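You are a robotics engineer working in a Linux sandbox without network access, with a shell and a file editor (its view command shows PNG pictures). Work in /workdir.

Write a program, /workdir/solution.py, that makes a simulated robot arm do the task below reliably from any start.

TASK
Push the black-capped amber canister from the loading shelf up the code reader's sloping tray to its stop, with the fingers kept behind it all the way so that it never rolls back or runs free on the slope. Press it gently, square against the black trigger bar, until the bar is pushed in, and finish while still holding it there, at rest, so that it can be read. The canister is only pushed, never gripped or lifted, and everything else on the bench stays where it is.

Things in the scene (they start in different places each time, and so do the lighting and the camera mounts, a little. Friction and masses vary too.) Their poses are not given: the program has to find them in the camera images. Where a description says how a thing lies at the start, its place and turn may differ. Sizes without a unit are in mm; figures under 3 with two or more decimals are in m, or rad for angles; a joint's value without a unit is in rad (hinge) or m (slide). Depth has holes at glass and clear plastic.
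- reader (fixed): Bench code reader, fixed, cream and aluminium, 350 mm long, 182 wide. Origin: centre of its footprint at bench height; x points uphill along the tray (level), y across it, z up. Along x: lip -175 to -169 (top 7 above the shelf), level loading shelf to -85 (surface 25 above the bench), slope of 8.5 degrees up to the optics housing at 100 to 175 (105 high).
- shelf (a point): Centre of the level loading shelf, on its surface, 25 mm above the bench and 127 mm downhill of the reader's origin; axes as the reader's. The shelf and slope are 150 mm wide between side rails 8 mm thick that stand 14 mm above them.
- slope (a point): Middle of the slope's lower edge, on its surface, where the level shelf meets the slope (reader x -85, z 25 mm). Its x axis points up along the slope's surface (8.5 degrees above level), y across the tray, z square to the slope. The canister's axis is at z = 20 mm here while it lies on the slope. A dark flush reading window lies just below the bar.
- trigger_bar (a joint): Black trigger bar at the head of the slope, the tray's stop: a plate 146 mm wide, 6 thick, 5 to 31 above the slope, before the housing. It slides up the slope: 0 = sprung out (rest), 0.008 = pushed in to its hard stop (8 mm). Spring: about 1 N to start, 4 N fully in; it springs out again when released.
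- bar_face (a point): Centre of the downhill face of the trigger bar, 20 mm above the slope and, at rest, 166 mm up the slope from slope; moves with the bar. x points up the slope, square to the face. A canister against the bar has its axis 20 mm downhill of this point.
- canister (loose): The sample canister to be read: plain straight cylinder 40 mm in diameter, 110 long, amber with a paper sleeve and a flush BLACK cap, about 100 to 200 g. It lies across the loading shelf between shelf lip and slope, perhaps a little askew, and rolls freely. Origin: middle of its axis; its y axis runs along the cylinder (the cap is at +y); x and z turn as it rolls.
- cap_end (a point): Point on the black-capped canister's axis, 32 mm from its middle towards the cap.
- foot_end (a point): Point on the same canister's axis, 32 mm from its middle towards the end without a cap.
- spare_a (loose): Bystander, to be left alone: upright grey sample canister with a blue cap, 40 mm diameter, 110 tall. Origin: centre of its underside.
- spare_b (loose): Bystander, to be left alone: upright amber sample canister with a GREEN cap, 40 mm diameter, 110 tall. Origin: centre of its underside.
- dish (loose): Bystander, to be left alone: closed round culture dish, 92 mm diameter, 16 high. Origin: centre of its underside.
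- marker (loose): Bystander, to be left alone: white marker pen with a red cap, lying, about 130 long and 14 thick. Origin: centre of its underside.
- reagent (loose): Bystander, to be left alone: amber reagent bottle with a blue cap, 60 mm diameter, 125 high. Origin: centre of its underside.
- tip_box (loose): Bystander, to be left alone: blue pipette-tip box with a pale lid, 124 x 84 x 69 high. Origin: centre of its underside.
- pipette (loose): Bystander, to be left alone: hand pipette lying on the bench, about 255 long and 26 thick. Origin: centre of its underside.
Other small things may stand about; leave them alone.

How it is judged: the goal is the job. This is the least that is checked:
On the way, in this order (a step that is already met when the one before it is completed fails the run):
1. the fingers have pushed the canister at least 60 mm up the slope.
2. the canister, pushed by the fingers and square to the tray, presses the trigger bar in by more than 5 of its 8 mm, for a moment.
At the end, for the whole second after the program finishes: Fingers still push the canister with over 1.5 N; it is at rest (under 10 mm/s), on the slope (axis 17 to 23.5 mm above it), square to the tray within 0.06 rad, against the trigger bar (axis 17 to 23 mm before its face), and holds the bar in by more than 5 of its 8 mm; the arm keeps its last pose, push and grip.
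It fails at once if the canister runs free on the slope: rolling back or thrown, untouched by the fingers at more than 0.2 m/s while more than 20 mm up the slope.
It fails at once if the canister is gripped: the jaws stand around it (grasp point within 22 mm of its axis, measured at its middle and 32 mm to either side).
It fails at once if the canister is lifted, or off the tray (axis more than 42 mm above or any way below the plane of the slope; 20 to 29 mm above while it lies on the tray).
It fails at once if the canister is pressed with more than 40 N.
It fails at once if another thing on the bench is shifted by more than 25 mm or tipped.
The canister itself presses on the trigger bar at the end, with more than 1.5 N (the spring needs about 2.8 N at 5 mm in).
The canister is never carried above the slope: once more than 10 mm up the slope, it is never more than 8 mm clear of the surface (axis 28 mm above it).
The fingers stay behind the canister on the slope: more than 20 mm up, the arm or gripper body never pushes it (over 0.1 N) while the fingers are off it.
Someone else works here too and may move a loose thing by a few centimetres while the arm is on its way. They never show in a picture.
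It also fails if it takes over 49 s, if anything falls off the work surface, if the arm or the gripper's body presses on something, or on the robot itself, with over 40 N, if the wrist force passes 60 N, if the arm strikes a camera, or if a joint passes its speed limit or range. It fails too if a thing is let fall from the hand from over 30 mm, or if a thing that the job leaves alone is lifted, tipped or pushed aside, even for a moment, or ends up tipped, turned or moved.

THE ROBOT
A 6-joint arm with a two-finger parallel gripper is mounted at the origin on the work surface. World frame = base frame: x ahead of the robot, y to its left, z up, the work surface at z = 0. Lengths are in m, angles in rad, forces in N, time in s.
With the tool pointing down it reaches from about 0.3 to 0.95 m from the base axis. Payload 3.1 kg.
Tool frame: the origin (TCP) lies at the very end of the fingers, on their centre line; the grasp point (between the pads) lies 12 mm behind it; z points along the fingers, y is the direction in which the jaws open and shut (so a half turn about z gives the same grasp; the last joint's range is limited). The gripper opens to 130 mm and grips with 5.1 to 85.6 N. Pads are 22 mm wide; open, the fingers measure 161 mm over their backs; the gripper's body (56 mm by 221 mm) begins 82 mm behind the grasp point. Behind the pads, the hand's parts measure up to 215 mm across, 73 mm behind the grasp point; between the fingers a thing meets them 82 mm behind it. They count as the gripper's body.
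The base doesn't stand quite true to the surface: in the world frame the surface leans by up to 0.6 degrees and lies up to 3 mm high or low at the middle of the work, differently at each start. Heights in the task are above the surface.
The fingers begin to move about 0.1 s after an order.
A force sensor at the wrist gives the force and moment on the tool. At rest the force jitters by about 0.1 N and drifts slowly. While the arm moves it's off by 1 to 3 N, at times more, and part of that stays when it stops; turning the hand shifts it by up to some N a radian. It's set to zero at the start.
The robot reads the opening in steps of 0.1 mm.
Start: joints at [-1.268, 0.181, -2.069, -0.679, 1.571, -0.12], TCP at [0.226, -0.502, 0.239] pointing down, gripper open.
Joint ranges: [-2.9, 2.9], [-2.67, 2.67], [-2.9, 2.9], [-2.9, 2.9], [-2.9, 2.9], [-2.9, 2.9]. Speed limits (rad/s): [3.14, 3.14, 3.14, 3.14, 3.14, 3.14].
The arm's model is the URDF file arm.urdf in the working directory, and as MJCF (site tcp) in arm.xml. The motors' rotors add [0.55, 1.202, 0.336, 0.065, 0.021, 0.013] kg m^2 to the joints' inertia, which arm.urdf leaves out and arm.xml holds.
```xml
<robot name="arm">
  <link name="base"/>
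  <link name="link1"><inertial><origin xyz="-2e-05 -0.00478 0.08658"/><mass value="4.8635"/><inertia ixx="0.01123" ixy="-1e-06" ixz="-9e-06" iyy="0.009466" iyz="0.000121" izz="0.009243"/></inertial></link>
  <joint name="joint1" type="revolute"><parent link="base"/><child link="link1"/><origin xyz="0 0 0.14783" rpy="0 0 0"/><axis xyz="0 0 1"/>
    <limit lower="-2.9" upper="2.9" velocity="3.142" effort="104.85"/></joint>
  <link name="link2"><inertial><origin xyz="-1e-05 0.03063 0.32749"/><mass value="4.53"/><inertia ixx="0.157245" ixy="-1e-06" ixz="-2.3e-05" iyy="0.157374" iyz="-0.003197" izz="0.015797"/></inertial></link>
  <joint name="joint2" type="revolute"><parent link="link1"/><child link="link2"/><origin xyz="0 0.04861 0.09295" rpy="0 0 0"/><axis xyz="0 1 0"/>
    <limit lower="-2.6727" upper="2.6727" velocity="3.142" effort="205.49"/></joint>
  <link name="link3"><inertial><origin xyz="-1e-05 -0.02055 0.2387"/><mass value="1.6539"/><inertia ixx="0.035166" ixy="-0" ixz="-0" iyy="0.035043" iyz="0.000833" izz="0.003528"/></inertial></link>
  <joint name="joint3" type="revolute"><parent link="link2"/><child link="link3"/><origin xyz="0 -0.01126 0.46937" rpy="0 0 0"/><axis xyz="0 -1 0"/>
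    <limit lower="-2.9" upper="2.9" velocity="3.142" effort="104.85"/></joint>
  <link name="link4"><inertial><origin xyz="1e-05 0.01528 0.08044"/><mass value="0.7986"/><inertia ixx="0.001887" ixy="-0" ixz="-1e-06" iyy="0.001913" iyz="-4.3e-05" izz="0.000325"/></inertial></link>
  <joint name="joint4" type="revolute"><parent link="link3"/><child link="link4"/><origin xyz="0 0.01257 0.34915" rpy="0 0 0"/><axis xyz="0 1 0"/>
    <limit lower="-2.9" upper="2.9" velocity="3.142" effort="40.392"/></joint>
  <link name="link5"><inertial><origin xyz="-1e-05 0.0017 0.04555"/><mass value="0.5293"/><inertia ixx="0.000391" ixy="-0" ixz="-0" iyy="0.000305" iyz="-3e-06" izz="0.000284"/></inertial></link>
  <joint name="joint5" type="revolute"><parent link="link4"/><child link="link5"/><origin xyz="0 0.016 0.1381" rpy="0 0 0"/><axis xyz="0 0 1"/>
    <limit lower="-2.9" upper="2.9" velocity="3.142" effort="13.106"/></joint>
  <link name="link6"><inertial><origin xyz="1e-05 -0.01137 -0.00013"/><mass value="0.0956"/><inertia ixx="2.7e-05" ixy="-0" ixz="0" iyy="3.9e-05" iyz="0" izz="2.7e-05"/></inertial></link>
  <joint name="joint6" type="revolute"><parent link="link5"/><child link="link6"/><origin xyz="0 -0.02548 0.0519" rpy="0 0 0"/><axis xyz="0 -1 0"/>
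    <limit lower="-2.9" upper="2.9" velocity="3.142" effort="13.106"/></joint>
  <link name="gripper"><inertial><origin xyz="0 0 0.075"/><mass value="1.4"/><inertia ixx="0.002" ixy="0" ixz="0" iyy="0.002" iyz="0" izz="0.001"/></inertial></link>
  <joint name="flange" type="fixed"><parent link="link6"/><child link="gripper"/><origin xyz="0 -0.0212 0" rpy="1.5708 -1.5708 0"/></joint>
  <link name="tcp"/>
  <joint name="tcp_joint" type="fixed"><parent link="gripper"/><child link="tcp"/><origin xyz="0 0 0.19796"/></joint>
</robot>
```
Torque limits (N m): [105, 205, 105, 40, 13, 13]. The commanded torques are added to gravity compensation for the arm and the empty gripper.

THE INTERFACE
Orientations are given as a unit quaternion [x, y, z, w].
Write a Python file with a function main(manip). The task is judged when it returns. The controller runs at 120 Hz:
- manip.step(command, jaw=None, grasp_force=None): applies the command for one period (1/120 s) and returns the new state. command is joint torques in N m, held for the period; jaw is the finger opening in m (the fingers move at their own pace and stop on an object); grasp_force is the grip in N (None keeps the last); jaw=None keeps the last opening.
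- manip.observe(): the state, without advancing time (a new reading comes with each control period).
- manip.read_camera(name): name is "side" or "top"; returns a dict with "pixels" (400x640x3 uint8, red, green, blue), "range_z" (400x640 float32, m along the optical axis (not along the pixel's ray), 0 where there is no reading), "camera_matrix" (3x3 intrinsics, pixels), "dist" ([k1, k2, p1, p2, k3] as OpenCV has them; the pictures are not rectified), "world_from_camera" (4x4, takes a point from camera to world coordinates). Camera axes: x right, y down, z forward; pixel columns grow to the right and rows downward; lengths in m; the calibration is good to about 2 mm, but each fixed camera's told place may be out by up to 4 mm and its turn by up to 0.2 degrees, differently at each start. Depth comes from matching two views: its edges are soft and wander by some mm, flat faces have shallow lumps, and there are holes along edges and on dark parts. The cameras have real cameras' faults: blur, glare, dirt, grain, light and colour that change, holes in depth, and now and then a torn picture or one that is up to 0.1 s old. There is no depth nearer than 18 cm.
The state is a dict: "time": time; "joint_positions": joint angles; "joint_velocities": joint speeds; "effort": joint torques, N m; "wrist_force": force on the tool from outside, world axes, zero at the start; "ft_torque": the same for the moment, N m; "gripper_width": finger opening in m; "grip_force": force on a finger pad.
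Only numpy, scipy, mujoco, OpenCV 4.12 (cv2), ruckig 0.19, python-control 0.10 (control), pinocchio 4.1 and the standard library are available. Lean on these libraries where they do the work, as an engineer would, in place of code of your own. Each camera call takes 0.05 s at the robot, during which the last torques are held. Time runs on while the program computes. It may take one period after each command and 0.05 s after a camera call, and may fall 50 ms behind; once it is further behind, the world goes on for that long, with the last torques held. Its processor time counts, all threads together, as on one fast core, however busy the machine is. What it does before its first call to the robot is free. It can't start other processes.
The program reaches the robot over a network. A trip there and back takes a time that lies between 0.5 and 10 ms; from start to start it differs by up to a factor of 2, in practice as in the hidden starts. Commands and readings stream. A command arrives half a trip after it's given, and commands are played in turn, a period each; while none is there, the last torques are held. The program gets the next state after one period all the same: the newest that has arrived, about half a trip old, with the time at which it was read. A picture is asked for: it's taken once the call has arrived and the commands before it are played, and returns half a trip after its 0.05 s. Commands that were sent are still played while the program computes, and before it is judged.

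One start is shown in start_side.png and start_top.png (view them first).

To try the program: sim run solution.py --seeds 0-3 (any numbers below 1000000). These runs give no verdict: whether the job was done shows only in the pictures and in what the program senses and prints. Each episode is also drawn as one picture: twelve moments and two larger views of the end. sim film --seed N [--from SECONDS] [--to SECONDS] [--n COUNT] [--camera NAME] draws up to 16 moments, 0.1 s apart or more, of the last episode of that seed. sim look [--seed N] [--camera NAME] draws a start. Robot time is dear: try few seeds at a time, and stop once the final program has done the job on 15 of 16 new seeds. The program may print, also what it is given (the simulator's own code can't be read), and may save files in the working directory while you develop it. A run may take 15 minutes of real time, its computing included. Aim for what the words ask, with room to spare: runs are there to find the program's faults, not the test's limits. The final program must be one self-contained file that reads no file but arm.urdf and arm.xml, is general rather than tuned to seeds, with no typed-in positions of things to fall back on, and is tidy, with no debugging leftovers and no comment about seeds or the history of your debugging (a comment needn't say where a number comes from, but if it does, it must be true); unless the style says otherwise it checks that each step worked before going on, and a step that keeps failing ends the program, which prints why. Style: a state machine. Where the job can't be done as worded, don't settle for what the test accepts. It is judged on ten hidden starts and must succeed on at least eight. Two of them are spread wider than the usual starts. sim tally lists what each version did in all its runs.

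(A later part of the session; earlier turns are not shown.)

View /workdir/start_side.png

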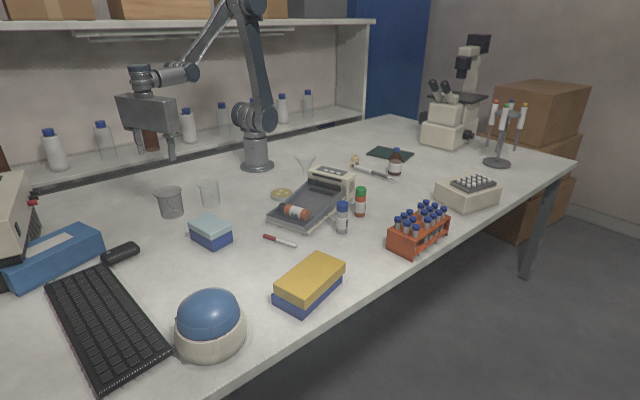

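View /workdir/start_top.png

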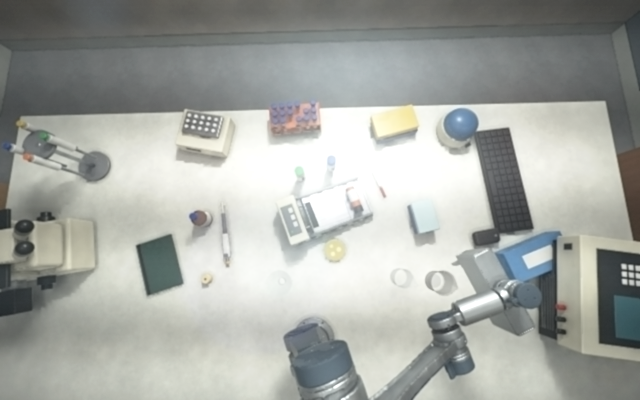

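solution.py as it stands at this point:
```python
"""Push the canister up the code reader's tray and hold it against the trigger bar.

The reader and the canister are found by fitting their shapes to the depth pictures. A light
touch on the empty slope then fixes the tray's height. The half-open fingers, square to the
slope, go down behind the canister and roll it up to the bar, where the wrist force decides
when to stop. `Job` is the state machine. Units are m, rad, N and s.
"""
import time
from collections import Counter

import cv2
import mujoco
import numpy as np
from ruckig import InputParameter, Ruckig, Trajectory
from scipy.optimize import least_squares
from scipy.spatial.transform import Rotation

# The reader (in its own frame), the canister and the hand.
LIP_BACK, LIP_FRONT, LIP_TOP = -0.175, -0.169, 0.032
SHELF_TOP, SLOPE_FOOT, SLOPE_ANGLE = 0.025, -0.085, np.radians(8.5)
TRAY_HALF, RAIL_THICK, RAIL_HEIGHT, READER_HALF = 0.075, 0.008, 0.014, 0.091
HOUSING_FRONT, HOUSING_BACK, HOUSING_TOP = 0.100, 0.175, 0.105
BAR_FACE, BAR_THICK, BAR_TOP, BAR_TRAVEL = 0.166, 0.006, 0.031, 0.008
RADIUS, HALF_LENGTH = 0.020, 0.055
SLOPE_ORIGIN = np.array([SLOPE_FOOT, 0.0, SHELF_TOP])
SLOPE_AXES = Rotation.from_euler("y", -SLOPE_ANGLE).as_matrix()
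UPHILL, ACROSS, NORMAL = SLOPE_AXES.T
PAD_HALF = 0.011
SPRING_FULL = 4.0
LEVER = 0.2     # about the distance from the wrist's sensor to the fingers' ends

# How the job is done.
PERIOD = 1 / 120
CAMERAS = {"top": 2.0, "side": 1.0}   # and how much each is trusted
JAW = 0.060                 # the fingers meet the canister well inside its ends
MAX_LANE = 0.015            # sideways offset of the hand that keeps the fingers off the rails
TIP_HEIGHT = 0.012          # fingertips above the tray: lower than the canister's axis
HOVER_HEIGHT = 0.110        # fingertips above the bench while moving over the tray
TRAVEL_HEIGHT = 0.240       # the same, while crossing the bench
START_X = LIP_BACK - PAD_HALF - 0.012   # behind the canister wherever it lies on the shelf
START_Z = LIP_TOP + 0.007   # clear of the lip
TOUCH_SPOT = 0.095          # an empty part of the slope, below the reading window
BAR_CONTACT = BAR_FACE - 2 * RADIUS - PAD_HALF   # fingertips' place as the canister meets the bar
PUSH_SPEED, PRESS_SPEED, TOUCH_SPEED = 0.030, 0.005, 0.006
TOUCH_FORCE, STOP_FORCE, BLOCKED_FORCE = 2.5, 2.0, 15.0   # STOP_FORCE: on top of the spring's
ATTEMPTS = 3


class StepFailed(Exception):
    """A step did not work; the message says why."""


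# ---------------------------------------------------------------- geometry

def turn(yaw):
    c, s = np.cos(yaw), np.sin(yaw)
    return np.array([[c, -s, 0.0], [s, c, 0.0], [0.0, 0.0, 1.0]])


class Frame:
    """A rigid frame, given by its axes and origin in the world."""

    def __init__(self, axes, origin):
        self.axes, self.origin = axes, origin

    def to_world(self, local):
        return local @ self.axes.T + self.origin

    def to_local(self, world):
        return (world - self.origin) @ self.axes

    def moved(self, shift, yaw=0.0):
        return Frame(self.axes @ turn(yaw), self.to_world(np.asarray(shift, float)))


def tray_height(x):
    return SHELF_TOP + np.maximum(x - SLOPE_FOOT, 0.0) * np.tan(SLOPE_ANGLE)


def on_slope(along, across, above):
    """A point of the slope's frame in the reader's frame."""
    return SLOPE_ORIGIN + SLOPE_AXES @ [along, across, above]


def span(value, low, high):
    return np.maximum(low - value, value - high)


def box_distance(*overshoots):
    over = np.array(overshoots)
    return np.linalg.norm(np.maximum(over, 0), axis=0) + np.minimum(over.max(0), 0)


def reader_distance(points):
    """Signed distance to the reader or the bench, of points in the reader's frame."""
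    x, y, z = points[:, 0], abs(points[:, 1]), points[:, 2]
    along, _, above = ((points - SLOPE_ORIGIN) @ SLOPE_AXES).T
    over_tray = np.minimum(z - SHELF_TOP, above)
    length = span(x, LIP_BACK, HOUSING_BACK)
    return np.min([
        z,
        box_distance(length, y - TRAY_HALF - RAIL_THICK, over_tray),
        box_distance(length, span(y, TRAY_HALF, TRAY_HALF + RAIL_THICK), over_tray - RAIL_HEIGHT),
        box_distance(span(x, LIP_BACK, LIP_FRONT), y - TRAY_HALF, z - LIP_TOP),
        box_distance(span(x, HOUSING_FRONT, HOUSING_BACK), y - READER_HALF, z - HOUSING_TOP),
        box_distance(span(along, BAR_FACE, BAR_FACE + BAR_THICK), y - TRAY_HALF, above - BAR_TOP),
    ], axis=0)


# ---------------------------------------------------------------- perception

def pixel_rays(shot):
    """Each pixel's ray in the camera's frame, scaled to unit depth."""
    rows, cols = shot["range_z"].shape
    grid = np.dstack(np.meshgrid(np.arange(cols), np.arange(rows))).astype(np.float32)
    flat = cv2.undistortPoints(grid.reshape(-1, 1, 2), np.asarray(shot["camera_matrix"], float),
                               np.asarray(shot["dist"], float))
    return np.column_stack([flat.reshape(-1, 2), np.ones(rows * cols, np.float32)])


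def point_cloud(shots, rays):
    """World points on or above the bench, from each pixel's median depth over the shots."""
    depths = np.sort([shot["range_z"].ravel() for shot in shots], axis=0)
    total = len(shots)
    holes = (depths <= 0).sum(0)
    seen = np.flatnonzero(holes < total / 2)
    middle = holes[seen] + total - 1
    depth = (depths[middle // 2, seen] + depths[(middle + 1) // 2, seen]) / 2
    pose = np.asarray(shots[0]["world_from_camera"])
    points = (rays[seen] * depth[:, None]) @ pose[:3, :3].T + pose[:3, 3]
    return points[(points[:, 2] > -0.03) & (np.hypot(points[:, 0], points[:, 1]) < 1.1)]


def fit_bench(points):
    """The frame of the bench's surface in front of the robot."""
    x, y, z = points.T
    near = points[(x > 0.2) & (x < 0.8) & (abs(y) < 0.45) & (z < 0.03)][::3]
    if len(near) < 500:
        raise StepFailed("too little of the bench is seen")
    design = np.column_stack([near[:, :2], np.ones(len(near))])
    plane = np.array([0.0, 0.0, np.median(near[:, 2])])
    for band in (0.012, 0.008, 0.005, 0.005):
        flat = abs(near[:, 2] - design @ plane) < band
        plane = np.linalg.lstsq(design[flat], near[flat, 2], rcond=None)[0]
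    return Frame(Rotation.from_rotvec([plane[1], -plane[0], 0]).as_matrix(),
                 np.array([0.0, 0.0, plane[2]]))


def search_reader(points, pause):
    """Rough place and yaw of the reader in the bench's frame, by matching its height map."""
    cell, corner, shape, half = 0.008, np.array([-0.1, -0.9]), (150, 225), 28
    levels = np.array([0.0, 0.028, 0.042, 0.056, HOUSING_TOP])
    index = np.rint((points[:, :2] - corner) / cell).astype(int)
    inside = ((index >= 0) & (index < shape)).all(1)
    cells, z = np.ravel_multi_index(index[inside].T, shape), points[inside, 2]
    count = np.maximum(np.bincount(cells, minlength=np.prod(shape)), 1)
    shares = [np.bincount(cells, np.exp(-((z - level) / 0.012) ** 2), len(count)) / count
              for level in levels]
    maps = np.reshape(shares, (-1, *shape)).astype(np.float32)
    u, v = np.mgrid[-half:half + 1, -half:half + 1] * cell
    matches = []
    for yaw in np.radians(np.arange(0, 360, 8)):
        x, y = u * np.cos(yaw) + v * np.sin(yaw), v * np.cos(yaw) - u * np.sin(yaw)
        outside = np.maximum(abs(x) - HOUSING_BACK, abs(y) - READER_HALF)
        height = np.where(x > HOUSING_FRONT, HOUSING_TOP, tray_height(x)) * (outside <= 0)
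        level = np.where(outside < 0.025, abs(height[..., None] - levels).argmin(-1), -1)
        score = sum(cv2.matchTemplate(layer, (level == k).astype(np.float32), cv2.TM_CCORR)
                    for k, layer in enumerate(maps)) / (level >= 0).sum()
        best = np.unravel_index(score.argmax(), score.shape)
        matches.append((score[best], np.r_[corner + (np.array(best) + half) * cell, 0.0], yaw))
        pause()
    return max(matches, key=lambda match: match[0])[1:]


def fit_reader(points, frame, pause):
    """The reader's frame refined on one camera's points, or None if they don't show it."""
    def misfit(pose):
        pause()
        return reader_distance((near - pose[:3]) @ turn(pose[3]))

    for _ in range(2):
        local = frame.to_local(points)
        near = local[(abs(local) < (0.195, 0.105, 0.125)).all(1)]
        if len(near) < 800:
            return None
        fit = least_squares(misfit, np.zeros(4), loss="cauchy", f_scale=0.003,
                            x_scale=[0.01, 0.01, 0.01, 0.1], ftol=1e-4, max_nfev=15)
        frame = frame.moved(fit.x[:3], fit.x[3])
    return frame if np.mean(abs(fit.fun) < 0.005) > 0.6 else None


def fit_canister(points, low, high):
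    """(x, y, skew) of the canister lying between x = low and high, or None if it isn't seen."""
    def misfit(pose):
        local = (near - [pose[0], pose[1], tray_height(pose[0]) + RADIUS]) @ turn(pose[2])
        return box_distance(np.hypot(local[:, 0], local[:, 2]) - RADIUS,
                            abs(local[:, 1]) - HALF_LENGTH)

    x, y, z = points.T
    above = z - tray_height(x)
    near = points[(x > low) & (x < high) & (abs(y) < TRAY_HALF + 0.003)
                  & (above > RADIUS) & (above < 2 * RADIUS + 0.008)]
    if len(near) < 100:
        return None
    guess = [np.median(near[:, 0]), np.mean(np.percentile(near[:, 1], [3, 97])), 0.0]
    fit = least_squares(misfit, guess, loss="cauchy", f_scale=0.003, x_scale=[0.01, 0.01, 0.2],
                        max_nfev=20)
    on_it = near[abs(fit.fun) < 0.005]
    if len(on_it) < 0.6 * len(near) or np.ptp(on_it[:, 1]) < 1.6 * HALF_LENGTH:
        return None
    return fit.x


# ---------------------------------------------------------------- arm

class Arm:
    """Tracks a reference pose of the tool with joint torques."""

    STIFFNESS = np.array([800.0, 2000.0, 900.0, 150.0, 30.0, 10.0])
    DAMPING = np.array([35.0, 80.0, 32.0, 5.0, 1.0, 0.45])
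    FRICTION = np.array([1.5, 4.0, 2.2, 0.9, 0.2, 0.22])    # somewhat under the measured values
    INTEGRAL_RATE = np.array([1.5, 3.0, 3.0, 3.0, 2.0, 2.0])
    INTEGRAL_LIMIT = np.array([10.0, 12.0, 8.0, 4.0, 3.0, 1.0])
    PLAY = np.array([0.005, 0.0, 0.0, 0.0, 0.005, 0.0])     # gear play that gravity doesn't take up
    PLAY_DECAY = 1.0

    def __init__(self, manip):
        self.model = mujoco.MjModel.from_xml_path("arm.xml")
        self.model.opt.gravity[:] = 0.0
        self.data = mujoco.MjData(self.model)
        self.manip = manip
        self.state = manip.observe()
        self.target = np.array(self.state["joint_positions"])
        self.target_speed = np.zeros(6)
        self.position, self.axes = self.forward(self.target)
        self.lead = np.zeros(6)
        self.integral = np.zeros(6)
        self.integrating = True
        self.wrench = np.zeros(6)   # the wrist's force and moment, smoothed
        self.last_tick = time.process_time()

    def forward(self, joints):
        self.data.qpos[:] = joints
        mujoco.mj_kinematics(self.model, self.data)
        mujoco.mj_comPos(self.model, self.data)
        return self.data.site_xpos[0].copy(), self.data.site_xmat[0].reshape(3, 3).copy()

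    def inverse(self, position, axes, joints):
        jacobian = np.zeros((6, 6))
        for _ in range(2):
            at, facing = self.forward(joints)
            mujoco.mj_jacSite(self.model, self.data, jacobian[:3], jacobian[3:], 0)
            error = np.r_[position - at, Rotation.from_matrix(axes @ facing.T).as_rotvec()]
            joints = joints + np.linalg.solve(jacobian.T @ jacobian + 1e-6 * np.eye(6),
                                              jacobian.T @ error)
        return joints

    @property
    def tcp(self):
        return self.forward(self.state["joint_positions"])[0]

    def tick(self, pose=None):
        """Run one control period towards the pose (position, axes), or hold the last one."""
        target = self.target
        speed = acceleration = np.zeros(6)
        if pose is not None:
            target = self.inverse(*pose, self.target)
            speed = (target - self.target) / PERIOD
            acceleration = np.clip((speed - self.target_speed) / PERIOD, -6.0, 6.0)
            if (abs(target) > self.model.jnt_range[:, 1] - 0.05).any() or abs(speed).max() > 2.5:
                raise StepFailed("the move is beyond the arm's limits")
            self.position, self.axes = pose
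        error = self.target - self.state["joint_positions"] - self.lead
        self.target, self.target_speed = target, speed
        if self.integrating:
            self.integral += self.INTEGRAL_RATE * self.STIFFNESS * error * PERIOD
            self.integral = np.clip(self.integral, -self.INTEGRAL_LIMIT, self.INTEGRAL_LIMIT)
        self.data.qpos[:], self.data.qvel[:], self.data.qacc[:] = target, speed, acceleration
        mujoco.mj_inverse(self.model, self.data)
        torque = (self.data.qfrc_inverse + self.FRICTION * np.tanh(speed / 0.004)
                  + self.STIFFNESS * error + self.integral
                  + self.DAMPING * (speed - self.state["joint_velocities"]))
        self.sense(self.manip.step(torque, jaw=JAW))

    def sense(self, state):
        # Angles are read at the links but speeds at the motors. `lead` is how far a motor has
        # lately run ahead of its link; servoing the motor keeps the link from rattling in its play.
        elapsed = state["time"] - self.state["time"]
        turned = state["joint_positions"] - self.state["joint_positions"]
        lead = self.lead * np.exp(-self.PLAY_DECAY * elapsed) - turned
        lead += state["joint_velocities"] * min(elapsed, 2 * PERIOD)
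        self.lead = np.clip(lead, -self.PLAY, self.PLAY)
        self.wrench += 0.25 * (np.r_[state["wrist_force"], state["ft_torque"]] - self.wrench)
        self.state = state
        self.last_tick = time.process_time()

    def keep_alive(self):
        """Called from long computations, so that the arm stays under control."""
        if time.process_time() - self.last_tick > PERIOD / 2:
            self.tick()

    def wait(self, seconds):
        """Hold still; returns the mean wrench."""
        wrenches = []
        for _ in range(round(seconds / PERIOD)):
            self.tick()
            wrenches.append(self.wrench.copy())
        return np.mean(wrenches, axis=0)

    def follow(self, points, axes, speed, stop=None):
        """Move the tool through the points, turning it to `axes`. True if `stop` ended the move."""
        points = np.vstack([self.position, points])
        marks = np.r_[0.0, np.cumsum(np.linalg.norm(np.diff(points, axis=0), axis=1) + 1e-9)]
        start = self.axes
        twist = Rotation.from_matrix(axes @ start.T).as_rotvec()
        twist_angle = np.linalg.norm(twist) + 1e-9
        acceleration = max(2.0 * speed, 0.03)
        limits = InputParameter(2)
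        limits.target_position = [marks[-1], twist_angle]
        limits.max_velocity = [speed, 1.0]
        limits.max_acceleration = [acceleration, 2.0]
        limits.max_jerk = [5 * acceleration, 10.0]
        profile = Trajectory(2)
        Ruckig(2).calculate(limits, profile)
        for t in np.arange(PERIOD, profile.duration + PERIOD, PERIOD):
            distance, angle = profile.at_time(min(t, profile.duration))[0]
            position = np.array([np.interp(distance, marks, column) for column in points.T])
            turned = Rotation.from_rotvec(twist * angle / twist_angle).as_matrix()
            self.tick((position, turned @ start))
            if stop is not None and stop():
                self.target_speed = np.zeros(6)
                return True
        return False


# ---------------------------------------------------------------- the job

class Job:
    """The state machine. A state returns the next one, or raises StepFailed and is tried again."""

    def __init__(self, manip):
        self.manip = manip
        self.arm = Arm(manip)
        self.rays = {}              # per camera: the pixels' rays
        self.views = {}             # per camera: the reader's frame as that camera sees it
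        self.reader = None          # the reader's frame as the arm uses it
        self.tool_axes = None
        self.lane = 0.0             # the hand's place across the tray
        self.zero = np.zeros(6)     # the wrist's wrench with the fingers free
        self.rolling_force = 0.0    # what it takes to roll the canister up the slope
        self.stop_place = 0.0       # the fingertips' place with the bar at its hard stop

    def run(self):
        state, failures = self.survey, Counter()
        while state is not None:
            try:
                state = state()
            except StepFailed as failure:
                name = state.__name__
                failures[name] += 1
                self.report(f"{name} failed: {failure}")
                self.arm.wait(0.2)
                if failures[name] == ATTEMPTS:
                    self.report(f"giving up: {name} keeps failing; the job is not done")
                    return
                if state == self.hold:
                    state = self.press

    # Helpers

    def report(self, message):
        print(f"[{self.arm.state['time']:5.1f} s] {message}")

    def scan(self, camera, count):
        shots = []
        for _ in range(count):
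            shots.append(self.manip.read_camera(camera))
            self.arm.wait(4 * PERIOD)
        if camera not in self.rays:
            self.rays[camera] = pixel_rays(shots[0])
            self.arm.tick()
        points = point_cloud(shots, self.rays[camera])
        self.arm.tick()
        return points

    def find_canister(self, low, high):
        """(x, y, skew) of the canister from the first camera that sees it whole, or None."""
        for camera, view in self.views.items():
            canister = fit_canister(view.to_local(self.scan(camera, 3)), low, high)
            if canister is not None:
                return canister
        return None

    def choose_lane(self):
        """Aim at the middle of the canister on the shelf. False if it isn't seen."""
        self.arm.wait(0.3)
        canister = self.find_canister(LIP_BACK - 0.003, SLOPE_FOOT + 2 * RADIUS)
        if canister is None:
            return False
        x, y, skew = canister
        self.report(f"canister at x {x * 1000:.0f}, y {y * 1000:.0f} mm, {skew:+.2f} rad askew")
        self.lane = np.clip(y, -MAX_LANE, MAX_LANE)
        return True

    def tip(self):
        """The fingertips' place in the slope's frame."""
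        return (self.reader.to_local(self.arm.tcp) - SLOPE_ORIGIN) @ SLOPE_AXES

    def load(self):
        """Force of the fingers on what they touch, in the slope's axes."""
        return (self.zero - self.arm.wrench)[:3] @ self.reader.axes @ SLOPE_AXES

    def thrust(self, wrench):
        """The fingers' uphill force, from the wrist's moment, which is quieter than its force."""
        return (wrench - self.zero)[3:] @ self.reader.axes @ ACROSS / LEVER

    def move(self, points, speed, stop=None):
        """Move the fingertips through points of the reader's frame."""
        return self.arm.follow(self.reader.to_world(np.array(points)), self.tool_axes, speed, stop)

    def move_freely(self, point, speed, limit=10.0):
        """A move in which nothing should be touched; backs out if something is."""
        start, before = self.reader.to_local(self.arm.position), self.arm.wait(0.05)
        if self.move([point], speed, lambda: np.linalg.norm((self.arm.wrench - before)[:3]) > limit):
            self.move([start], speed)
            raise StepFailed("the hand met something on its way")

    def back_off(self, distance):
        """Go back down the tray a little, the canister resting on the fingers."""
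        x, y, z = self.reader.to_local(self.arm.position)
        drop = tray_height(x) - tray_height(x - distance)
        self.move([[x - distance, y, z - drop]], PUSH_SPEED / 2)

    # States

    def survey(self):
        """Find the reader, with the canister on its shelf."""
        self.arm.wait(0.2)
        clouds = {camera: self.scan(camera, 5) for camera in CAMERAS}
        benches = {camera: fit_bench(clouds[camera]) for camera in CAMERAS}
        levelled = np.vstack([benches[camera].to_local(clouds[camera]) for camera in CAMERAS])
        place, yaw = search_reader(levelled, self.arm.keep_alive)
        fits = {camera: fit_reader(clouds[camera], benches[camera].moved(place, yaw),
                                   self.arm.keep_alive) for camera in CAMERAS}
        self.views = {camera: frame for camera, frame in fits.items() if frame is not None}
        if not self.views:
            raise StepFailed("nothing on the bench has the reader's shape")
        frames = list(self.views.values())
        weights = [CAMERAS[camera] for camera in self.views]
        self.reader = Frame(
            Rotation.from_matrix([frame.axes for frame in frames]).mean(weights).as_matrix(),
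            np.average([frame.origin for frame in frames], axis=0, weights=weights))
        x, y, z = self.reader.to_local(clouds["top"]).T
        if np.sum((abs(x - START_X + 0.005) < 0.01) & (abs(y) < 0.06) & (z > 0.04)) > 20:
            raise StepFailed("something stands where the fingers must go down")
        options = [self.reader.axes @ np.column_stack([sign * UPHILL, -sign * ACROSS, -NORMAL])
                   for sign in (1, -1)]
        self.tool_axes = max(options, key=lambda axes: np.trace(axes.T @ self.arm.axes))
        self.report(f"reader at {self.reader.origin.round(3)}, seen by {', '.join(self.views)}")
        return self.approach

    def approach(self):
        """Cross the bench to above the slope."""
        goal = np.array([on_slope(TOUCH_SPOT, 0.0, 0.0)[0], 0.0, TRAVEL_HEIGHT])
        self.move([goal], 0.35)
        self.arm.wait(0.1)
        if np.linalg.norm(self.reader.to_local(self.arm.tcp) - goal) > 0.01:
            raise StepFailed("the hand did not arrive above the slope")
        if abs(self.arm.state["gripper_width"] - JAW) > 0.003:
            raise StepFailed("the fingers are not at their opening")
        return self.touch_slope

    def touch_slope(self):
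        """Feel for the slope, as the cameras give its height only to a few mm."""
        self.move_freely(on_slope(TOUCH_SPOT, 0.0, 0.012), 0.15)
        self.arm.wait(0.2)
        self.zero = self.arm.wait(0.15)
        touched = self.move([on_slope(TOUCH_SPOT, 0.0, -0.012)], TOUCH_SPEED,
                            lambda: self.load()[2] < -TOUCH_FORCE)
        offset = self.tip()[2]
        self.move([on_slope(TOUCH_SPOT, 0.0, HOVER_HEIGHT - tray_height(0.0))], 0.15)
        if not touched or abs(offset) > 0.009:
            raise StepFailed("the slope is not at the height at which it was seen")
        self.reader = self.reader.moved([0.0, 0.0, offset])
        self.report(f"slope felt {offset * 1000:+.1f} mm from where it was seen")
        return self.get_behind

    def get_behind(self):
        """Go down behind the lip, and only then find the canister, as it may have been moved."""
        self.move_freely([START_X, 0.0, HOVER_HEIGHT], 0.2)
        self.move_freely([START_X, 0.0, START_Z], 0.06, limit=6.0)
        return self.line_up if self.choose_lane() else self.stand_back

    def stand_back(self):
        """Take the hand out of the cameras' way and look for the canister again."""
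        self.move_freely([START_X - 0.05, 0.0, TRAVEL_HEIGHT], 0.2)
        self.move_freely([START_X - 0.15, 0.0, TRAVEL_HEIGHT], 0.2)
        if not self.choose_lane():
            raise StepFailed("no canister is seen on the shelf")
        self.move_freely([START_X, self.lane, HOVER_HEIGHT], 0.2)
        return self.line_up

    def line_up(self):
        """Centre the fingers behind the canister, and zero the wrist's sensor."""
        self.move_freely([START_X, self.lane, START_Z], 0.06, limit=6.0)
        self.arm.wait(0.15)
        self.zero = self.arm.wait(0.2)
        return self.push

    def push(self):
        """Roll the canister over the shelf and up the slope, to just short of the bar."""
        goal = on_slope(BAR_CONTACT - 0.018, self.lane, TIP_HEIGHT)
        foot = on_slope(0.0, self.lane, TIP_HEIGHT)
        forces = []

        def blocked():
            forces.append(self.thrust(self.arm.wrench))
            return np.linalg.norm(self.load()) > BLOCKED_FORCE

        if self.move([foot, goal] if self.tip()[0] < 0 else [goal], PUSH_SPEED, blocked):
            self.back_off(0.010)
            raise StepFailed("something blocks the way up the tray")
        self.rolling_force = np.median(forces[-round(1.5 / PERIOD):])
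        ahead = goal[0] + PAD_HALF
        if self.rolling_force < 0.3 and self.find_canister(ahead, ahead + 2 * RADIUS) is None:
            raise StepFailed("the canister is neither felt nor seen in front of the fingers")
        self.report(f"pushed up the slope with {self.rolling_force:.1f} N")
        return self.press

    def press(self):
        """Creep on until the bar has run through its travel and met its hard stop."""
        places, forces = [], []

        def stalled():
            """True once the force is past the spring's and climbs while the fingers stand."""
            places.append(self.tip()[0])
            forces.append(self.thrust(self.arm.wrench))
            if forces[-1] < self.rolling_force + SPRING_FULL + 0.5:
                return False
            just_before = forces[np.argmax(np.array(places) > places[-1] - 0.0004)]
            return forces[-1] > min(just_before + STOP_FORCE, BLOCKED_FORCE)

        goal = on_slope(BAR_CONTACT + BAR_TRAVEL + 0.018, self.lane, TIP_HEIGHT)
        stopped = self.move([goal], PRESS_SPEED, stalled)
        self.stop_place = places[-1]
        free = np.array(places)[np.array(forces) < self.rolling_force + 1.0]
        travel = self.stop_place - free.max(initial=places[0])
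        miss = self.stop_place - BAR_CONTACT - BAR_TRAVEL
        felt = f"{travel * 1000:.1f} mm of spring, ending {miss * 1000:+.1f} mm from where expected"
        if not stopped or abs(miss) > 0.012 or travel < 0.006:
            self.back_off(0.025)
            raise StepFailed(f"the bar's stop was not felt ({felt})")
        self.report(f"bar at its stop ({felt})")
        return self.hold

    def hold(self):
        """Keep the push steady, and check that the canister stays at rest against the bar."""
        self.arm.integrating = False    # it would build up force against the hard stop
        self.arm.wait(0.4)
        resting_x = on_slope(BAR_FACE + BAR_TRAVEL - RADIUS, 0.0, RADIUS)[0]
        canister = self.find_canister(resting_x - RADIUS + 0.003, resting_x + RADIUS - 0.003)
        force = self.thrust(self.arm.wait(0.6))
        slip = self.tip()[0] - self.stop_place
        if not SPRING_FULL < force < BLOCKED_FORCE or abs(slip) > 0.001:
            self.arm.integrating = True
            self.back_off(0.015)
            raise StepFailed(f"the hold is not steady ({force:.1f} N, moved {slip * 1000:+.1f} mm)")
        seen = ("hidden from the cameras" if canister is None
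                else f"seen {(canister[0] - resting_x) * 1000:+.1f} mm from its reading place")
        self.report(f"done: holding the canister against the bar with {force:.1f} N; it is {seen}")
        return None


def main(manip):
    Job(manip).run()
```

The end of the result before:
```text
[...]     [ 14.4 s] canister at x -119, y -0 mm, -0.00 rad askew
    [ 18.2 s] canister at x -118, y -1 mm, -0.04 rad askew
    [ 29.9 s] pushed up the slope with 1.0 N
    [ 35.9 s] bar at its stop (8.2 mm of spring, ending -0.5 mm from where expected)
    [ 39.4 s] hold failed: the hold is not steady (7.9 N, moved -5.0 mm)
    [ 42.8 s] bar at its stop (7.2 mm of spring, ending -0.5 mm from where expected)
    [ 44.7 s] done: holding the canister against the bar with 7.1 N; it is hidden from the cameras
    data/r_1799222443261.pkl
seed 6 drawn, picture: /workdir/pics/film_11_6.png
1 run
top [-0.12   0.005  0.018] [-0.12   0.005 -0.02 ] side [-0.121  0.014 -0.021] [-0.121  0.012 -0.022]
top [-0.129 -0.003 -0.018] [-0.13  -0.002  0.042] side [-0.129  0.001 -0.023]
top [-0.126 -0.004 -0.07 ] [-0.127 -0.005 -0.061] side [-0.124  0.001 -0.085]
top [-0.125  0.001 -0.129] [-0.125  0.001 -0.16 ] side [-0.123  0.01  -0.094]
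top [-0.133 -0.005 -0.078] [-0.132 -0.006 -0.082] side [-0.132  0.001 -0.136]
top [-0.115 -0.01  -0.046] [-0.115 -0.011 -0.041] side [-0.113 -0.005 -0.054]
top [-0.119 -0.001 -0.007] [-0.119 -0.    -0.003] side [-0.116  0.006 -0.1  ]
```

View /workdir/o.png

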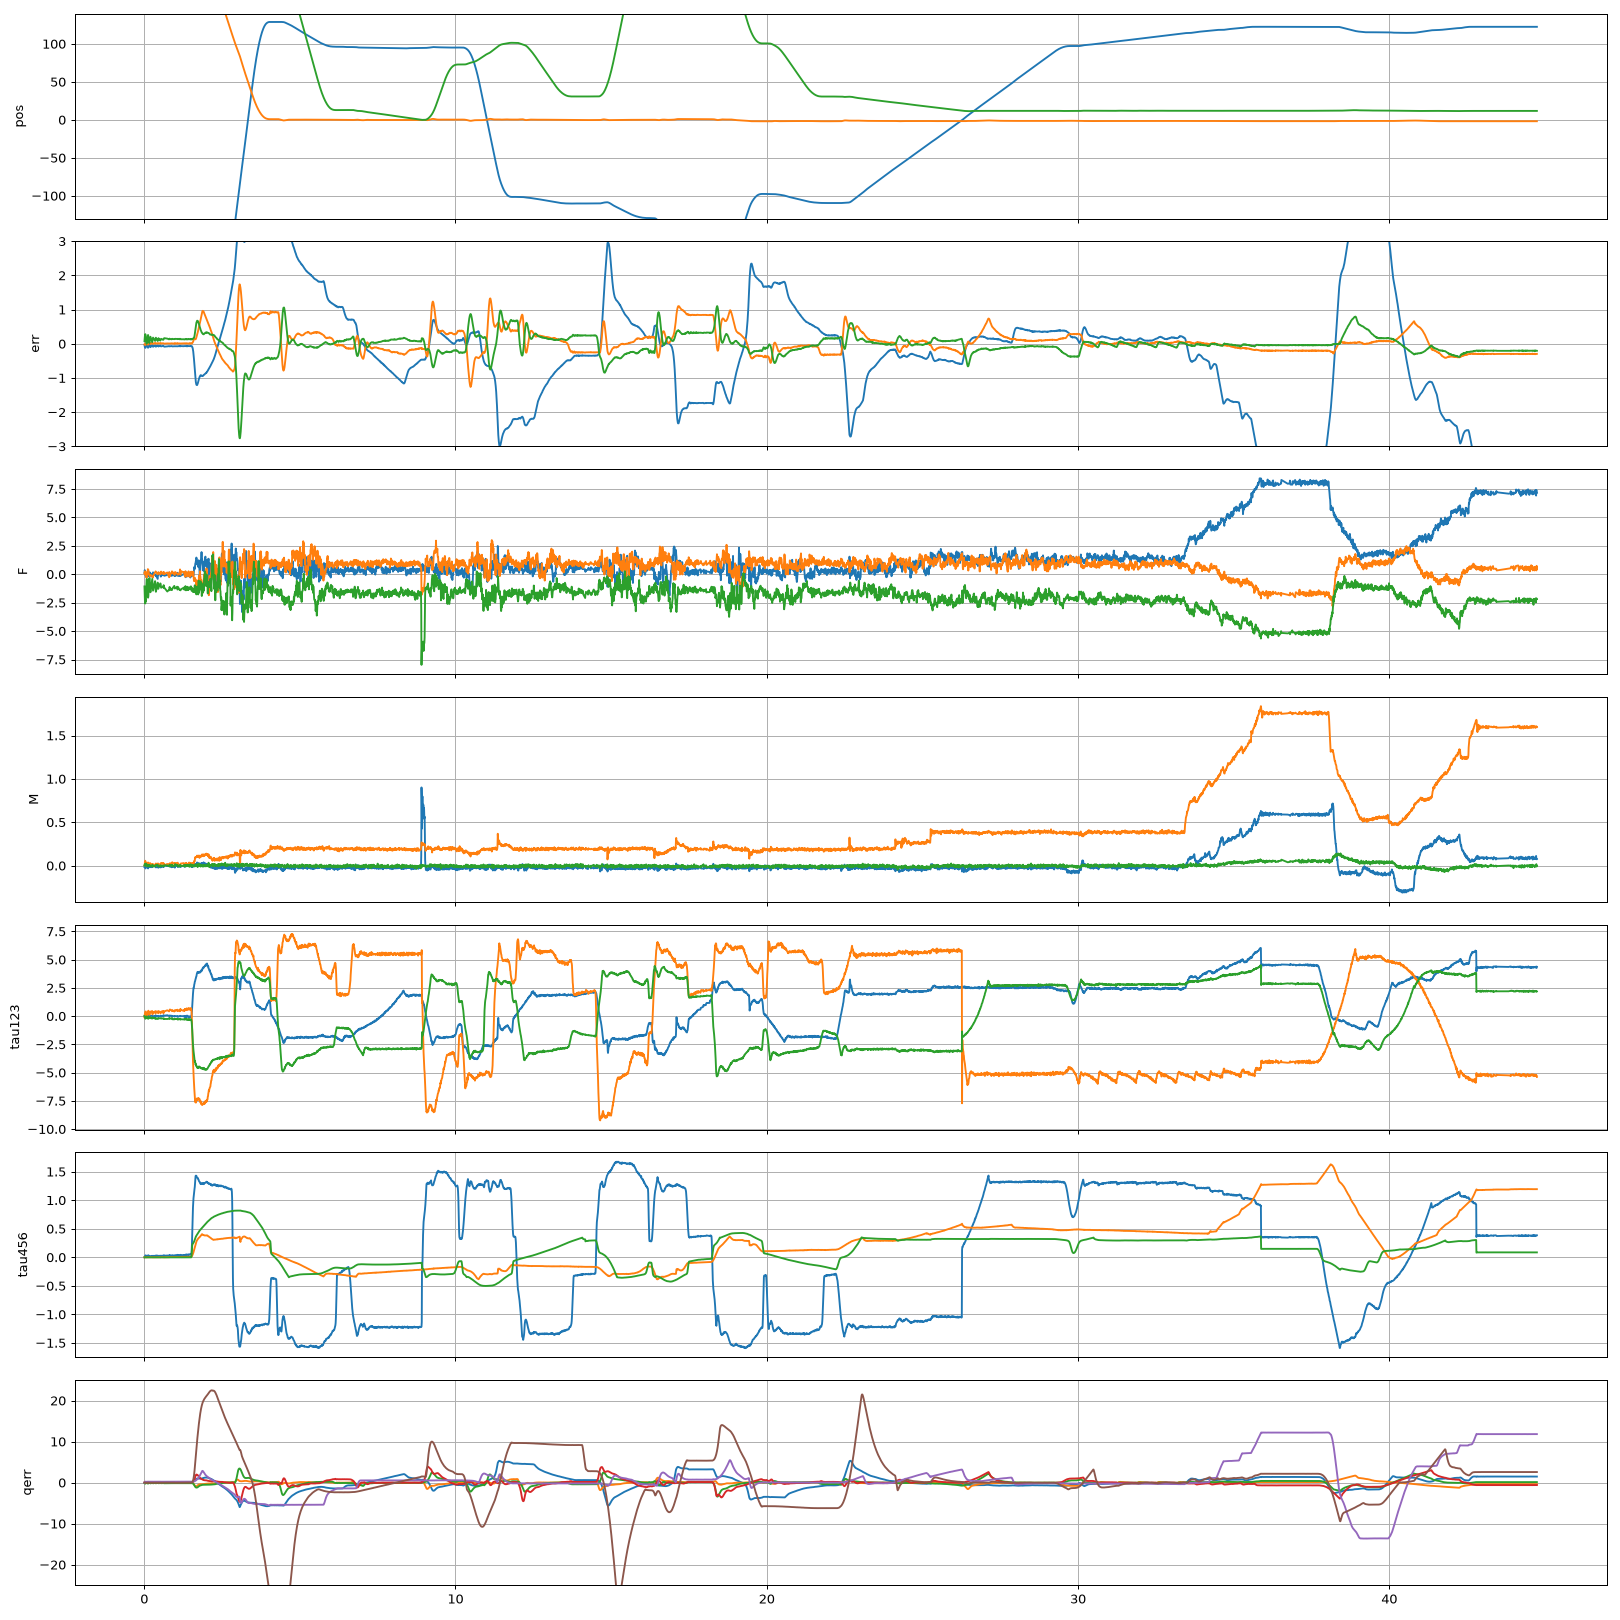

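```bash
cd /workdir; sed -i 's/self.back_off(0.015)/self.back_off(0.025)/' solution.py; python3 -m pyflakes solution.py 2>/dev/null; awk 'length>101{print FILENAME": "FNR}' solution.py; sed -n '1,50p;/^class Job/,$p' solution.py
```

```bash
cd /workdir; sim run solution.py --seeds 100-107
```

```text
"""Push the canister up the code reader's tray and hold it against the trigger bar.

The reader and the canister are found by fitting their shapes to the depth pictures. A light
touch on the empty slope then fixes the tray's height. The half-open fingers, square to the
slope, go down behind the canister and roll it up to the bar, where the wrist force decides
when to stop. `Job` is the state machine. Units are m, rad, N and s.
"""
import time
from collections import Counter

import cv2
import mujoco
import numpy as np
from ruckig import InputParameter, Ruckig, Trajectory
from scipy.optimize import least_squares
from scipy.spatial.transform import Rotation

# The reader (in its own frame), the canister and the hand.
LIP_BACK, LIP_FRONT, LIP_TOP = -0.175, -0.169, 0.032
SHELF_TOP, SLOPE_FOOT, SLOPE_ANGLE = 0.025, -0.085, np.radians(8.5)
TRAY_HALF, RAIL_THICK, RAIL_HEIGHT, READER_HALF = 0.075, 0.008, 0.014, 0.091
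HOUSING_FRONT, HOUSING_BACK, HOUSING_TOP = 0.100, 0.175, 0.105
BAR_FACE, BAR_THICK, BAR_TOP, BAR_TRAVEL = 0.166, 0.006, 0.031, 0.008
RADIUS, HALF_LENGTH = 0.020, 0.055
SLOPE_ORIGIN = np.array([SLOPE_FOOT, 0.0, SHELF_TOP])
SLOPE_AXES = Rotation.from_euler("y", -SLOPE_ANGLE).as_matrix()
UPHILL, ACROSS, NORMAL = SLOPE_AXES.T
PAD_HALF = 0.011
SPRING_FULL = 4.0
LEVER = 0.2     # about the distance from the wrist's sensor to the fingers' ends

# How the job is done.
PERIOD = 1 / 120
CAMERAS = {"top": 2.0, "side": 1.0}   # and how much each is trusted
JAW = 0.060                 # the fingers meet the canister well inside its ends
MAX_LANE = 0.015            # sideways offset of the hand that keeps the fingers off the rails
TIP_HEIGHT = 0.012          # fingertips above the tray: lower than the canister's axis
HOVER_HEIGHT = 0.110        # fingertips above the bench while moving over the tray
TRAVEL_HEIGHT = 0.240       # the same, while crossing the bench
START_X = LIP_BACK - PAD_HALF - 0.012   # behind the canister wherever it lies on the shelf
START_Z = LIP_TOP + 0.007   # clear of the lip
TOUCH_SPOT = 0.095          # an empty part of the slope, below the reading window
BAR_CONTACT = BAR_FACE - 2 * RADIUS - PAD_HALF   # fingertips' place as the canister meets the bar
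PUSH_SPEED, PRESS_SPEED, TOUCH_SPEED = 0.030, 0.005, 0.006
TOUCH_FORCE, STOP_FORCE, BLOCKED_FORCE = 2.5, 2.0, 15.0   # STOP_FORCE: on top of the spring's
ATTEMPTS = 3


class StepFailed(Exception):
    """A step did not work; the message says why."""
class Job:
    """The state machine. A state returns the next one, or raises StepFailed and is tried again."""

    def __init__(self, manip):
        self.manip = manip
        self.arm = Arm(manip)
        self.rays = {}              # per camera: the pixels' rays
        self.views = {}             # per camera: the reader's frame as that camera sees it
        self.reader = None          # the reader's frame as the arm uses it
        self.tool_axes = None
        self.lane = 0.0             # the hand's place across the tray
        self.zero = np.zeros(6)     # the wrist's wrench with the fingers free
        self.rolling_force = 0.0    # what it takes to roll the canister up the slope
        self.stop_place = 0.0       # the fingertips' place with the bar at its hard stop

    def run(self):
        state, failures = self.survey, Counter()
        while state is not None:
            try:
                state = state()
            except StepFailed as failure:
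                name = state.__name__
                failures[name] += 1
                self.report(f"{name} failed: {failure}")
                self.arm.wait(0.2)
                if failures[name] == ATTEMPTS:
                    self.report(f"giving up: {name} keeps failing; the job is not done")
                    return
                if state == self.hold:
                    state = self.press

    # Helpers

    def report(self, message):
        print(f"[{self.arm.state['time']:5.1f} s] {message}")

    def scan(self, camera, count):
        shots = []
        for _ in range(count):
            shots.append(self.manip.read_camera(camera))
            self.arm.wait(4 * PERIOD)
        if camera not in self.rays:
            self.rays[camera] = pixel_rays(shots[0])
            self.arm.tick()
        points = point_cloud(shots, self.rays[camera])
        self.arm.tick()
        return points

    def find_canister(self, low, high):
        """(x, y, skew) of the canister from the first camera that sees it whole, or None."""
        for camera, view in self.views.items():
            canister = fit_canister(view.to_local(self.scan(camera, 3)), low, high)
            if canister is not None:
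                return canister
        return None

    def choose_lane(self):
        """Aim at the middle of the canister on the shelf. False if it isn't seen."""
        self.arm.wait(0.3)
        canister = self.find_canister(LIP_BACK - 0.003, SLOPE_FOOT + 2 * RADIUS)
        if canister is None:
            return False
        x, y, skew = canister
        self.report(f"canister at x {x * 1000:.0f}, y {y * 1000:.0f} mm, {skew:+.2f} rad askew")
        self.lane = np.clip(y, -MAX_LANE, MAX_LANE)
        return True

    def tip(self):
        """The fingertips' place in the slope's frame."""
        return (self.reader.to_local(self.arm.tcp) - SLOPE_ORIGIN) @ SLOPE_AXES

    def load(self):
        """Force of the fingers on what they touch, in the slope's axes."""
        return (self.zero - self.arm.wrench)[:3] @ self.reader.axes @ SLOPE_AXES

    def thrust(self, wrench):
        """The fingers' uphill force, from the wrist's moment, which is quieter than its force."""
        return (wrench - self.zero)[3:] @ self.reader.axes @ ACROSS / LEVER

    def move(self, points, speed, stop=None):
        """Move the fingertips through points of the reader's frame."""
        return self.arm.follow(self.reader.to_world(np.array(points)), self.tool_axes, speed, stop)

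    def move_freely(self, point, speed, limit=10.0):
        """A move in which nothing should be touched; backs out if something is."""
        start, before = self.reader.to_local(self.arm.position), self.arm.wait(0.05)
        if self.move([point], speed, lambda: np.linalg.norm((self.arm.wrench - before)[:3]) > limit):
            self.move([start], speed)
            raise StepFailed("the hand met something on its way")

    def back_off(self, distance):
        """Go back down the tray a little, the canister resting on the fingers."""
        x, y, z = self.reader.to_local(self.arm.position)
        drop = tray_height(x) - tray_height(x - distance)
        self.move([[x - distance, y, z - drop]], PUSH_SPEED / 2)

    # States

    def survey(self):
        """Find the reader, with the canister on its shelf."""
        self.arm.wait(0.2)
        clouds = {camera: self.scan(camera, 5) for camera in CAMERAS}
        benches = {camera: fit_bench(clouds[camera]) for camera in CAMERAS}
        levelled = np.vstack([benches[camera].to_local(clouds[camera]) for camera in CAMERAS])
        place, yaw = search_reader(levelled, self.arm.keep_alive)
        fits = {camera: fit_reader(clouds[camera], benches[camera].moved(place, yaw),
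                                   self.arm.keep_alive) for camera in CAMERAS}
        self.views = {camera: frame for camera, frame in fits.items() if frame is not None}
        if not self.views:
            raise StepFailed("nothing on the bench has the reader's shape")
        frames = list(self.views.values())
        weights = [CAMERAS[camera] for camera in self.views]
        self.reader = Frame(
            Rotation.from_matrix([frame.axes for frame in frames]).mean(weights).as_matrix(),
            np.average([frame.origin for frame in frames], axis=0, weights=weights))
        x, y, z = self.reader.to_local(clouds["top"]).T
        if np.sum((abs(x - START_X + 0.005) < 0.01) & (abs(y) < 0.06) & (z > 0.04)) > 20:
            raise StepFailed("something stands where the fingers must go down")
        options = [self.reader.axes @ np.column_stack([sign * UPHILL, -sign * ACROSS, -NORMAL])
                   for sign in (1, -1)]
        self.tool_axes = max(options, key=lambda axes: np.trace(axes.T @ self.arm.axes))
        self.report(f"reader at {self.reader.origin.round(3)}, seen by {', '.join(self.views)}")
        return self.approach

    def approach(self):
        """Cross the bench to above the slope."""
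        goal = np.array([on_slope(TOUCH_SPOT, 0.0, 0.0)[0], 0.0, TRAVEL_HEIGHT])
        self.move([goal], 0.35)
        self.arm.wait(0.1)
        if np.linalg.norm(self.reader.to_local(self.arm.tcp) - goal) > 0.01:
            raise StepFailed("the hand did not arrive above the slope")
        if abs(self.arm.state["gripper_width"] - JAW) > 0.003:
            raise StepFailed("the fingers are not at their opening")
        return self.touch_slope

    def touch_slope(self):
        """Feel for the slope, as the cameras give its height only to a few mm."""
        self.move_freely(on_slope(TOUCH_SPOT, 0.0, 0.012), 0.15)
        self.arm.wait(0.2)
        self.zero = self.arm.wait(0.15)
        touched = self.move([on_slope(TOUCH_SPOT, 0.0, -0.012)], TOUCH_SPEED,
                            lambda: self.load()[2] < -TOUCH_FORCE)
        offset = self.tip()[2]
        self.move([on_slope(TOUCH_SPOT, 0.0, HOVER_HEIGHT - tray_height(0.0))], 0.15)
        if not touched or abs(offset) > 0.009:
            raise StepFailed("the slope is not at the height at which it was seen")
        self.reader = self.reader.moved([0.0, 0.0, offset])
        self.report(f"slope felt {offset * 1000:+.1f} mm from where it was seen")
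        return self.get_behind

    def get_behind(self):
        """Go down behind the lip, and only then find the canister, as it may have been moved."""
        self.move_freely([START_X, 0.0, HOVER_HEIGHT], 0.2)
        self.move_freely([START_X, 0.0, START_Z], 0.06, limit=6.0)
        return self.line_up if self.choose_lane() else self.stand_back

    def stand_back(self):
        """Take the hand out of the cameras' way and look for the canister again."""
        self.move_freely([START_X - 0.05, 0.0, TRAVEL_HEIGHT], 0.2)
        self.move_freely([START_X - 0.15, 0.0, TRAVEL_HEIGHT], 0.2)
        if not self.choose_lane():
            raise StepFailed("no canister is seen on the shelf")
        self.move_freely([START_X, self.lane, HOVER_HEIGHT], 0.2)
        return self.line_up

    def line_up(self):
        """Centre the fingers behind the canister, and zero the wrist's sensor."""
        self.move_freely([START_X, self.lane, START_Z], 0.06, limit=6.0)
        self.arm.wait(0.15)
        self.zero = self.arm.wait(0.2)
        return self.push

    def push(self):
        """Roll the canister over the shelf and up the slope, to just short of the bar."""
        goal = on_slope(BAR_CONTACT - 0.018, self.lane, TIP_HEIGHT)
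        foot = on_slope(0.0, self.lane, TIP_HEIGHT)
        forces = []

        def blocked():
            forces.append(self.thrust(self.arm.wrench))
            return np.linalg.norm(self.load()) > BLOCKED_FORCE

        if self.move([foot, goal] if self.tip()[0] < 0 else [goal], PUSH_SPEED, blocked):
            self.back_off(0.010)
            raise StepFailed("something blocks the way up the tray")
        self.rolling_force = np.median(forces[-round(1.5 / PERIOD):])
        ahead = goal[0] + PAD_HALF
        if self.rolling_force < 0.3 and self.find_canister(ahead, ahead + 2 * RADIUS) is None:
            raise StepFailed("the canister is neither felt nor seen in front of the fingers")
        self.report(f"pushed up the slope with {self.rolling_force:.1f} N")
        return self.press

    def press(self):
        """Creep on until the bar has run through its travel and met its hard stop."""
        places, forces = [], []

        def stalled():
            """True once the force is past the spring's and climbs while the fingers stand."""
            places.append(self.tip()[0])
            forces.append(self.thrust(self.arm.wrench))
            if forces[-1] < self.rolling_force + SPRING_FULL + 0.5:
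                return False
            just_before = forces[np.argmax(np.array(places) > places[-1] - 0.0004)]
            return forces[-1] > min(just_before + STOP_FORCE, BLOCKED_FORCE)

        goal = on_slope(BAR_CONTACT + BAR_TRAVEL + 0.018, self.lane, TIP_HEIGHT)
        stopped = self.move([goal], PRESS_SPEED, stalled)
        self.stop_place = places[-1]
        free = np.array(places)[np.array(forces) < self.rolling_force + 1.0]
        travel = self.stop_place - free.max(initial=places[0])
        miss = self.stop_place - BAR_CONTACT - BAR_TRAVEL
        felt = f"{travel * 1000:.1f} mm of spring, ending {miss * 1000:+.1f} mm from where expected"
        if not stopped or abs(miss) > 0.012 or travel < 0.006:
            self.back_off(0.025)
            raise StepFailed(f"the bar's stop was not felt ({felt})")
        self.report(f"bar at its stop ({felt})")
        return self.hold

    def hold(self):
        """Keep the push steady, and check that the canister stays at rest against the bar."""
        self.arm.integrating = False    # it would build up force against the hard stop
        self.arm.wait(0.4)
        resting_x = on_slope(BAR_FACE + BAR_TRAVEL - RADIUS, 0.0, RADIUS)[0]
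        canister = self.find_canister(resting_x - RADIUS + 0.003, resting_x + RADIUS - 0.003)
        force = self.thrust(self.arm.wait(0.6))
        slip = self.tip()[0] - self.stop_place
        if not SPRING_FULL < force < BLOCKED_FORCE or abs(slip) > 0.001:
            self.arm.integrating = True
            self.back_off(0.025)
            raise StepFailed(f"the hold is not steady ({force:.1f} N, moved {slip * 1000:+.1f} mm)")
        seen = ("hidden from the cameras" if canister is None
                else f"seen {(canister[0] - resting_x) * 1000:+.1f} mm from its reading place")
        self.report(f"done: holding the canister against the bar with {force:.1f} N; it is {seen}")
        return None


def main(manip):
    Job(manip).run()
```

```text
seed 100: ran (33.03 s, 0.78 s of it while the program computed)
  peaks (forces smoothed over 0.04 s; joint_speed as a share of its limit): {'wrist_N': 7.75, 'joint_speed': 0.33}
  printed:
    [  1.6 s] reader at [ 0.601  0.035 -0.002], seen by top, side
    [ 10.1 s] slope felt +0.8 mm from where it was seen
    [ 14.8 s] canister at x -118, y 1 mm, +0.10 rad askew
    [ 23.3 s] pushed up the slope with 0.9 N
    [ 30.2 s] bar at its stop (8.3 mm of spring, ending +4.3 mm from where expected)
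    [ 31.7 s] done: holding the canister against the bar with 6.5 N; it is hidden from the cameras
seed 101: ran (30.87 s, 0.32 s of it while the program computed)
  peaks (forces smoothed over 0.04 s; joint_speed as a share of its limit): {'wrist_N': 6.88, 'joint_speed': 0.28}
  printed:
    [  1.6 s] reader at [ 0.586 -0.108 -0.004], seen by top, side
    [  9.3 s] slope felt +2.5 mm from where it was seen
    [ 13.6 s] canister at x -131, y 8 mm, -0.04 rad askew
    [ 22.4 s] pushed up the slope with 1.3 N
    [ 28.3 s] bar at its stop (8.2 mm of spring, ending +0.0 mm from where expected)
    [ 29.6 s] done: holding the canister against the bar with 6.7 N; it is seen +0.4 mm from its reading place
seed 102: ran (31.8 s, 0.78 s of it while the program computed)
  peaks (forces smoothed over 0.04 s; joint_speed as a share of its limit): {'wrist_N': 6.18, 'joint_speed': 0.32}
  printed:
    [  1.9 s] reader at [ 0.564 -0.063 -0.001], seen by top, side
    [ 10.2 s] slope felt -0.3 mm from where it was seen
    [ 14.6 s] canister at x -124, y -5 mm, +0.03 rad askew
    [ 23.3 s] pushed up the slope with 0.7 N
    [ 29.2 s] bar at its stop (8.2 mm of spring, ending -0.9 mm from where expected)
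    [ 30.5 s] done: holding the canister against the bar with 6.1 N; it is seen -0.6 mm from its reading place
seed 103: ran (32.77 s, 1.72 s of it while the program computed)
  peaks (forces smoothed over 0.04 s; joint_speed as a share of its limit): {'wrist_N': 6.95, 'joint_speed': 0.27}
  printed:
    [  2.9 s] reader at [ 0.533  0.096 -0.001], seen by top, side
    [ 11.6 s] slope felt -0.8 mm from where it was seen
    [ 16.0 s] canister at x -122, y -10 mm, -0.01 rad askew
    [ 24.9 s] pushed up the slope with 0.9 N
    [ 29.9 s] bar at its stop (8.3 mm of spring, ending -4.9 mm from where expected)
    [ 31.5 s] done: holding the canister against the bar with 6.6 N; it is hidden from the cameras
seed 104: ran (31.8 s, 1.07 s of it while the program computed)
  peaks (forces smoothed over 0.04 s; joint_speed as a share of its limit): {'wrist_N': 8.15, 'joint_speed': 0.35}
  printed:
    [  1.5 s] reader at [ 0.521  0.004 -0.003], seen by top, side
    [  9.3 s] slope felt +3.0 mm from where it was seen
    [ 14.4 s] canister at x -129, y 3 mm, -0.03 rad askew
    [ 23.0 s] pushed up the slope with 1.0 N
    [ 29.0 s] bar at its stop (8.2 mm of spring, ending -0.4 mm from where expected)
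    [ 30.5 s] done: holding the canister against the bar with 6.8 N; it is hidden from the cameras
seed 105: ran (31.68 s, 0.67 s of it while the program computed)
  peaks (forces smoothed over 0.04 s; joint_speed as a share of its limit): {'wrist_N': 6.66, 'joint_speed': 0.29}
  printed:
    [  1.6 s] reader at [ 0.58  -0.017  0.005], seen by top, side
    [ 10.3 s] slope felt -1.8 mm from where it was seen
    [ 14.9 s] canister at x -127, y -12 mm, +0.01 rad askew
    [ 23.8 s] pushed up the slope with 0.9 N
    [ 29.1 s] bar at its stop (8.5 mm of spring, ending -3.6 mm from where expected)
    [ 30.4 s] done: holding the canister against the bar with 6.3 N; it is seen -1.1 mm from its reading place
seed 106: ran (32.93 s, 0.98 s of it while the program computed)
  peaks (forces smoothed over 0.04 s; joint_speed as a share of its limit): {'wrist_N': 7.7, 'joint_speed': 0.29}
  printed:
    [  1.6 s] reader at [ 0.608 -0.003 -0.002], seen by top, side
    [  9.7 s] slope felt +2.2 mm from where it was seen
    [ 14.6 s] canister at x -118, y -9 mm, -0.12 rad askew
    [ 23.4 s] pushed up the slope with 0.9 N
    [ 30.1 s] bar at its stop (8.2 mm of spring, ending +2.2 mm from where expected)
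    [ 31.6 s] done: holding the canister against the bar with 7.0 N; it is seen +1.2 mm from its reading place
seed 107: ran (32.22 s, 1.37 s of it while the program computed)
  peaks (forces smoothed over 0.04 s; joint_speed as a share of its limit): {'wrist_N': 6.42, 'joint_speed': 0.28}
  printed:
    [  1.7 s] reader at [ 0.488 -0.051 -0.004], seen by top, side
    [  9.1 s] slope felt +3.7 mm from where it was seen
    [ 14.4 s] canister at x -127, y -9 mm, +0.13 rad askew
    [ 23.2 s] pushed up the slope with 0.7 N
    [ 29.6 s] bar at its stop (8.1 mm of spring, ending +2.7 mm from where expected)
    [ 30.9 s] done: holding the canister against the bar with 5.9 N; it is seen -1.7 mm from its reading place
seed 100 drawn, picture: /workdir/pics/film_19_100.png
seed 101 drawn, picture: /workdir/pics/film_19_101.png
seed 102 drawn, picture: /workdir/pics/film_19_102.png
seed 103 drawn, picture: /workdir/pics/film_19_103.png
seed 104 drawn, picture: /workdir/pics/film_19_104.png
seed 105 drawn, picture: /workdir/pics/film_19_105.png
seed 106 drawn, picture: /workdir/pics/film_19_106.png
seed 107 drawn, picture: /workdir/pics/film_19_107.png
8 run
```

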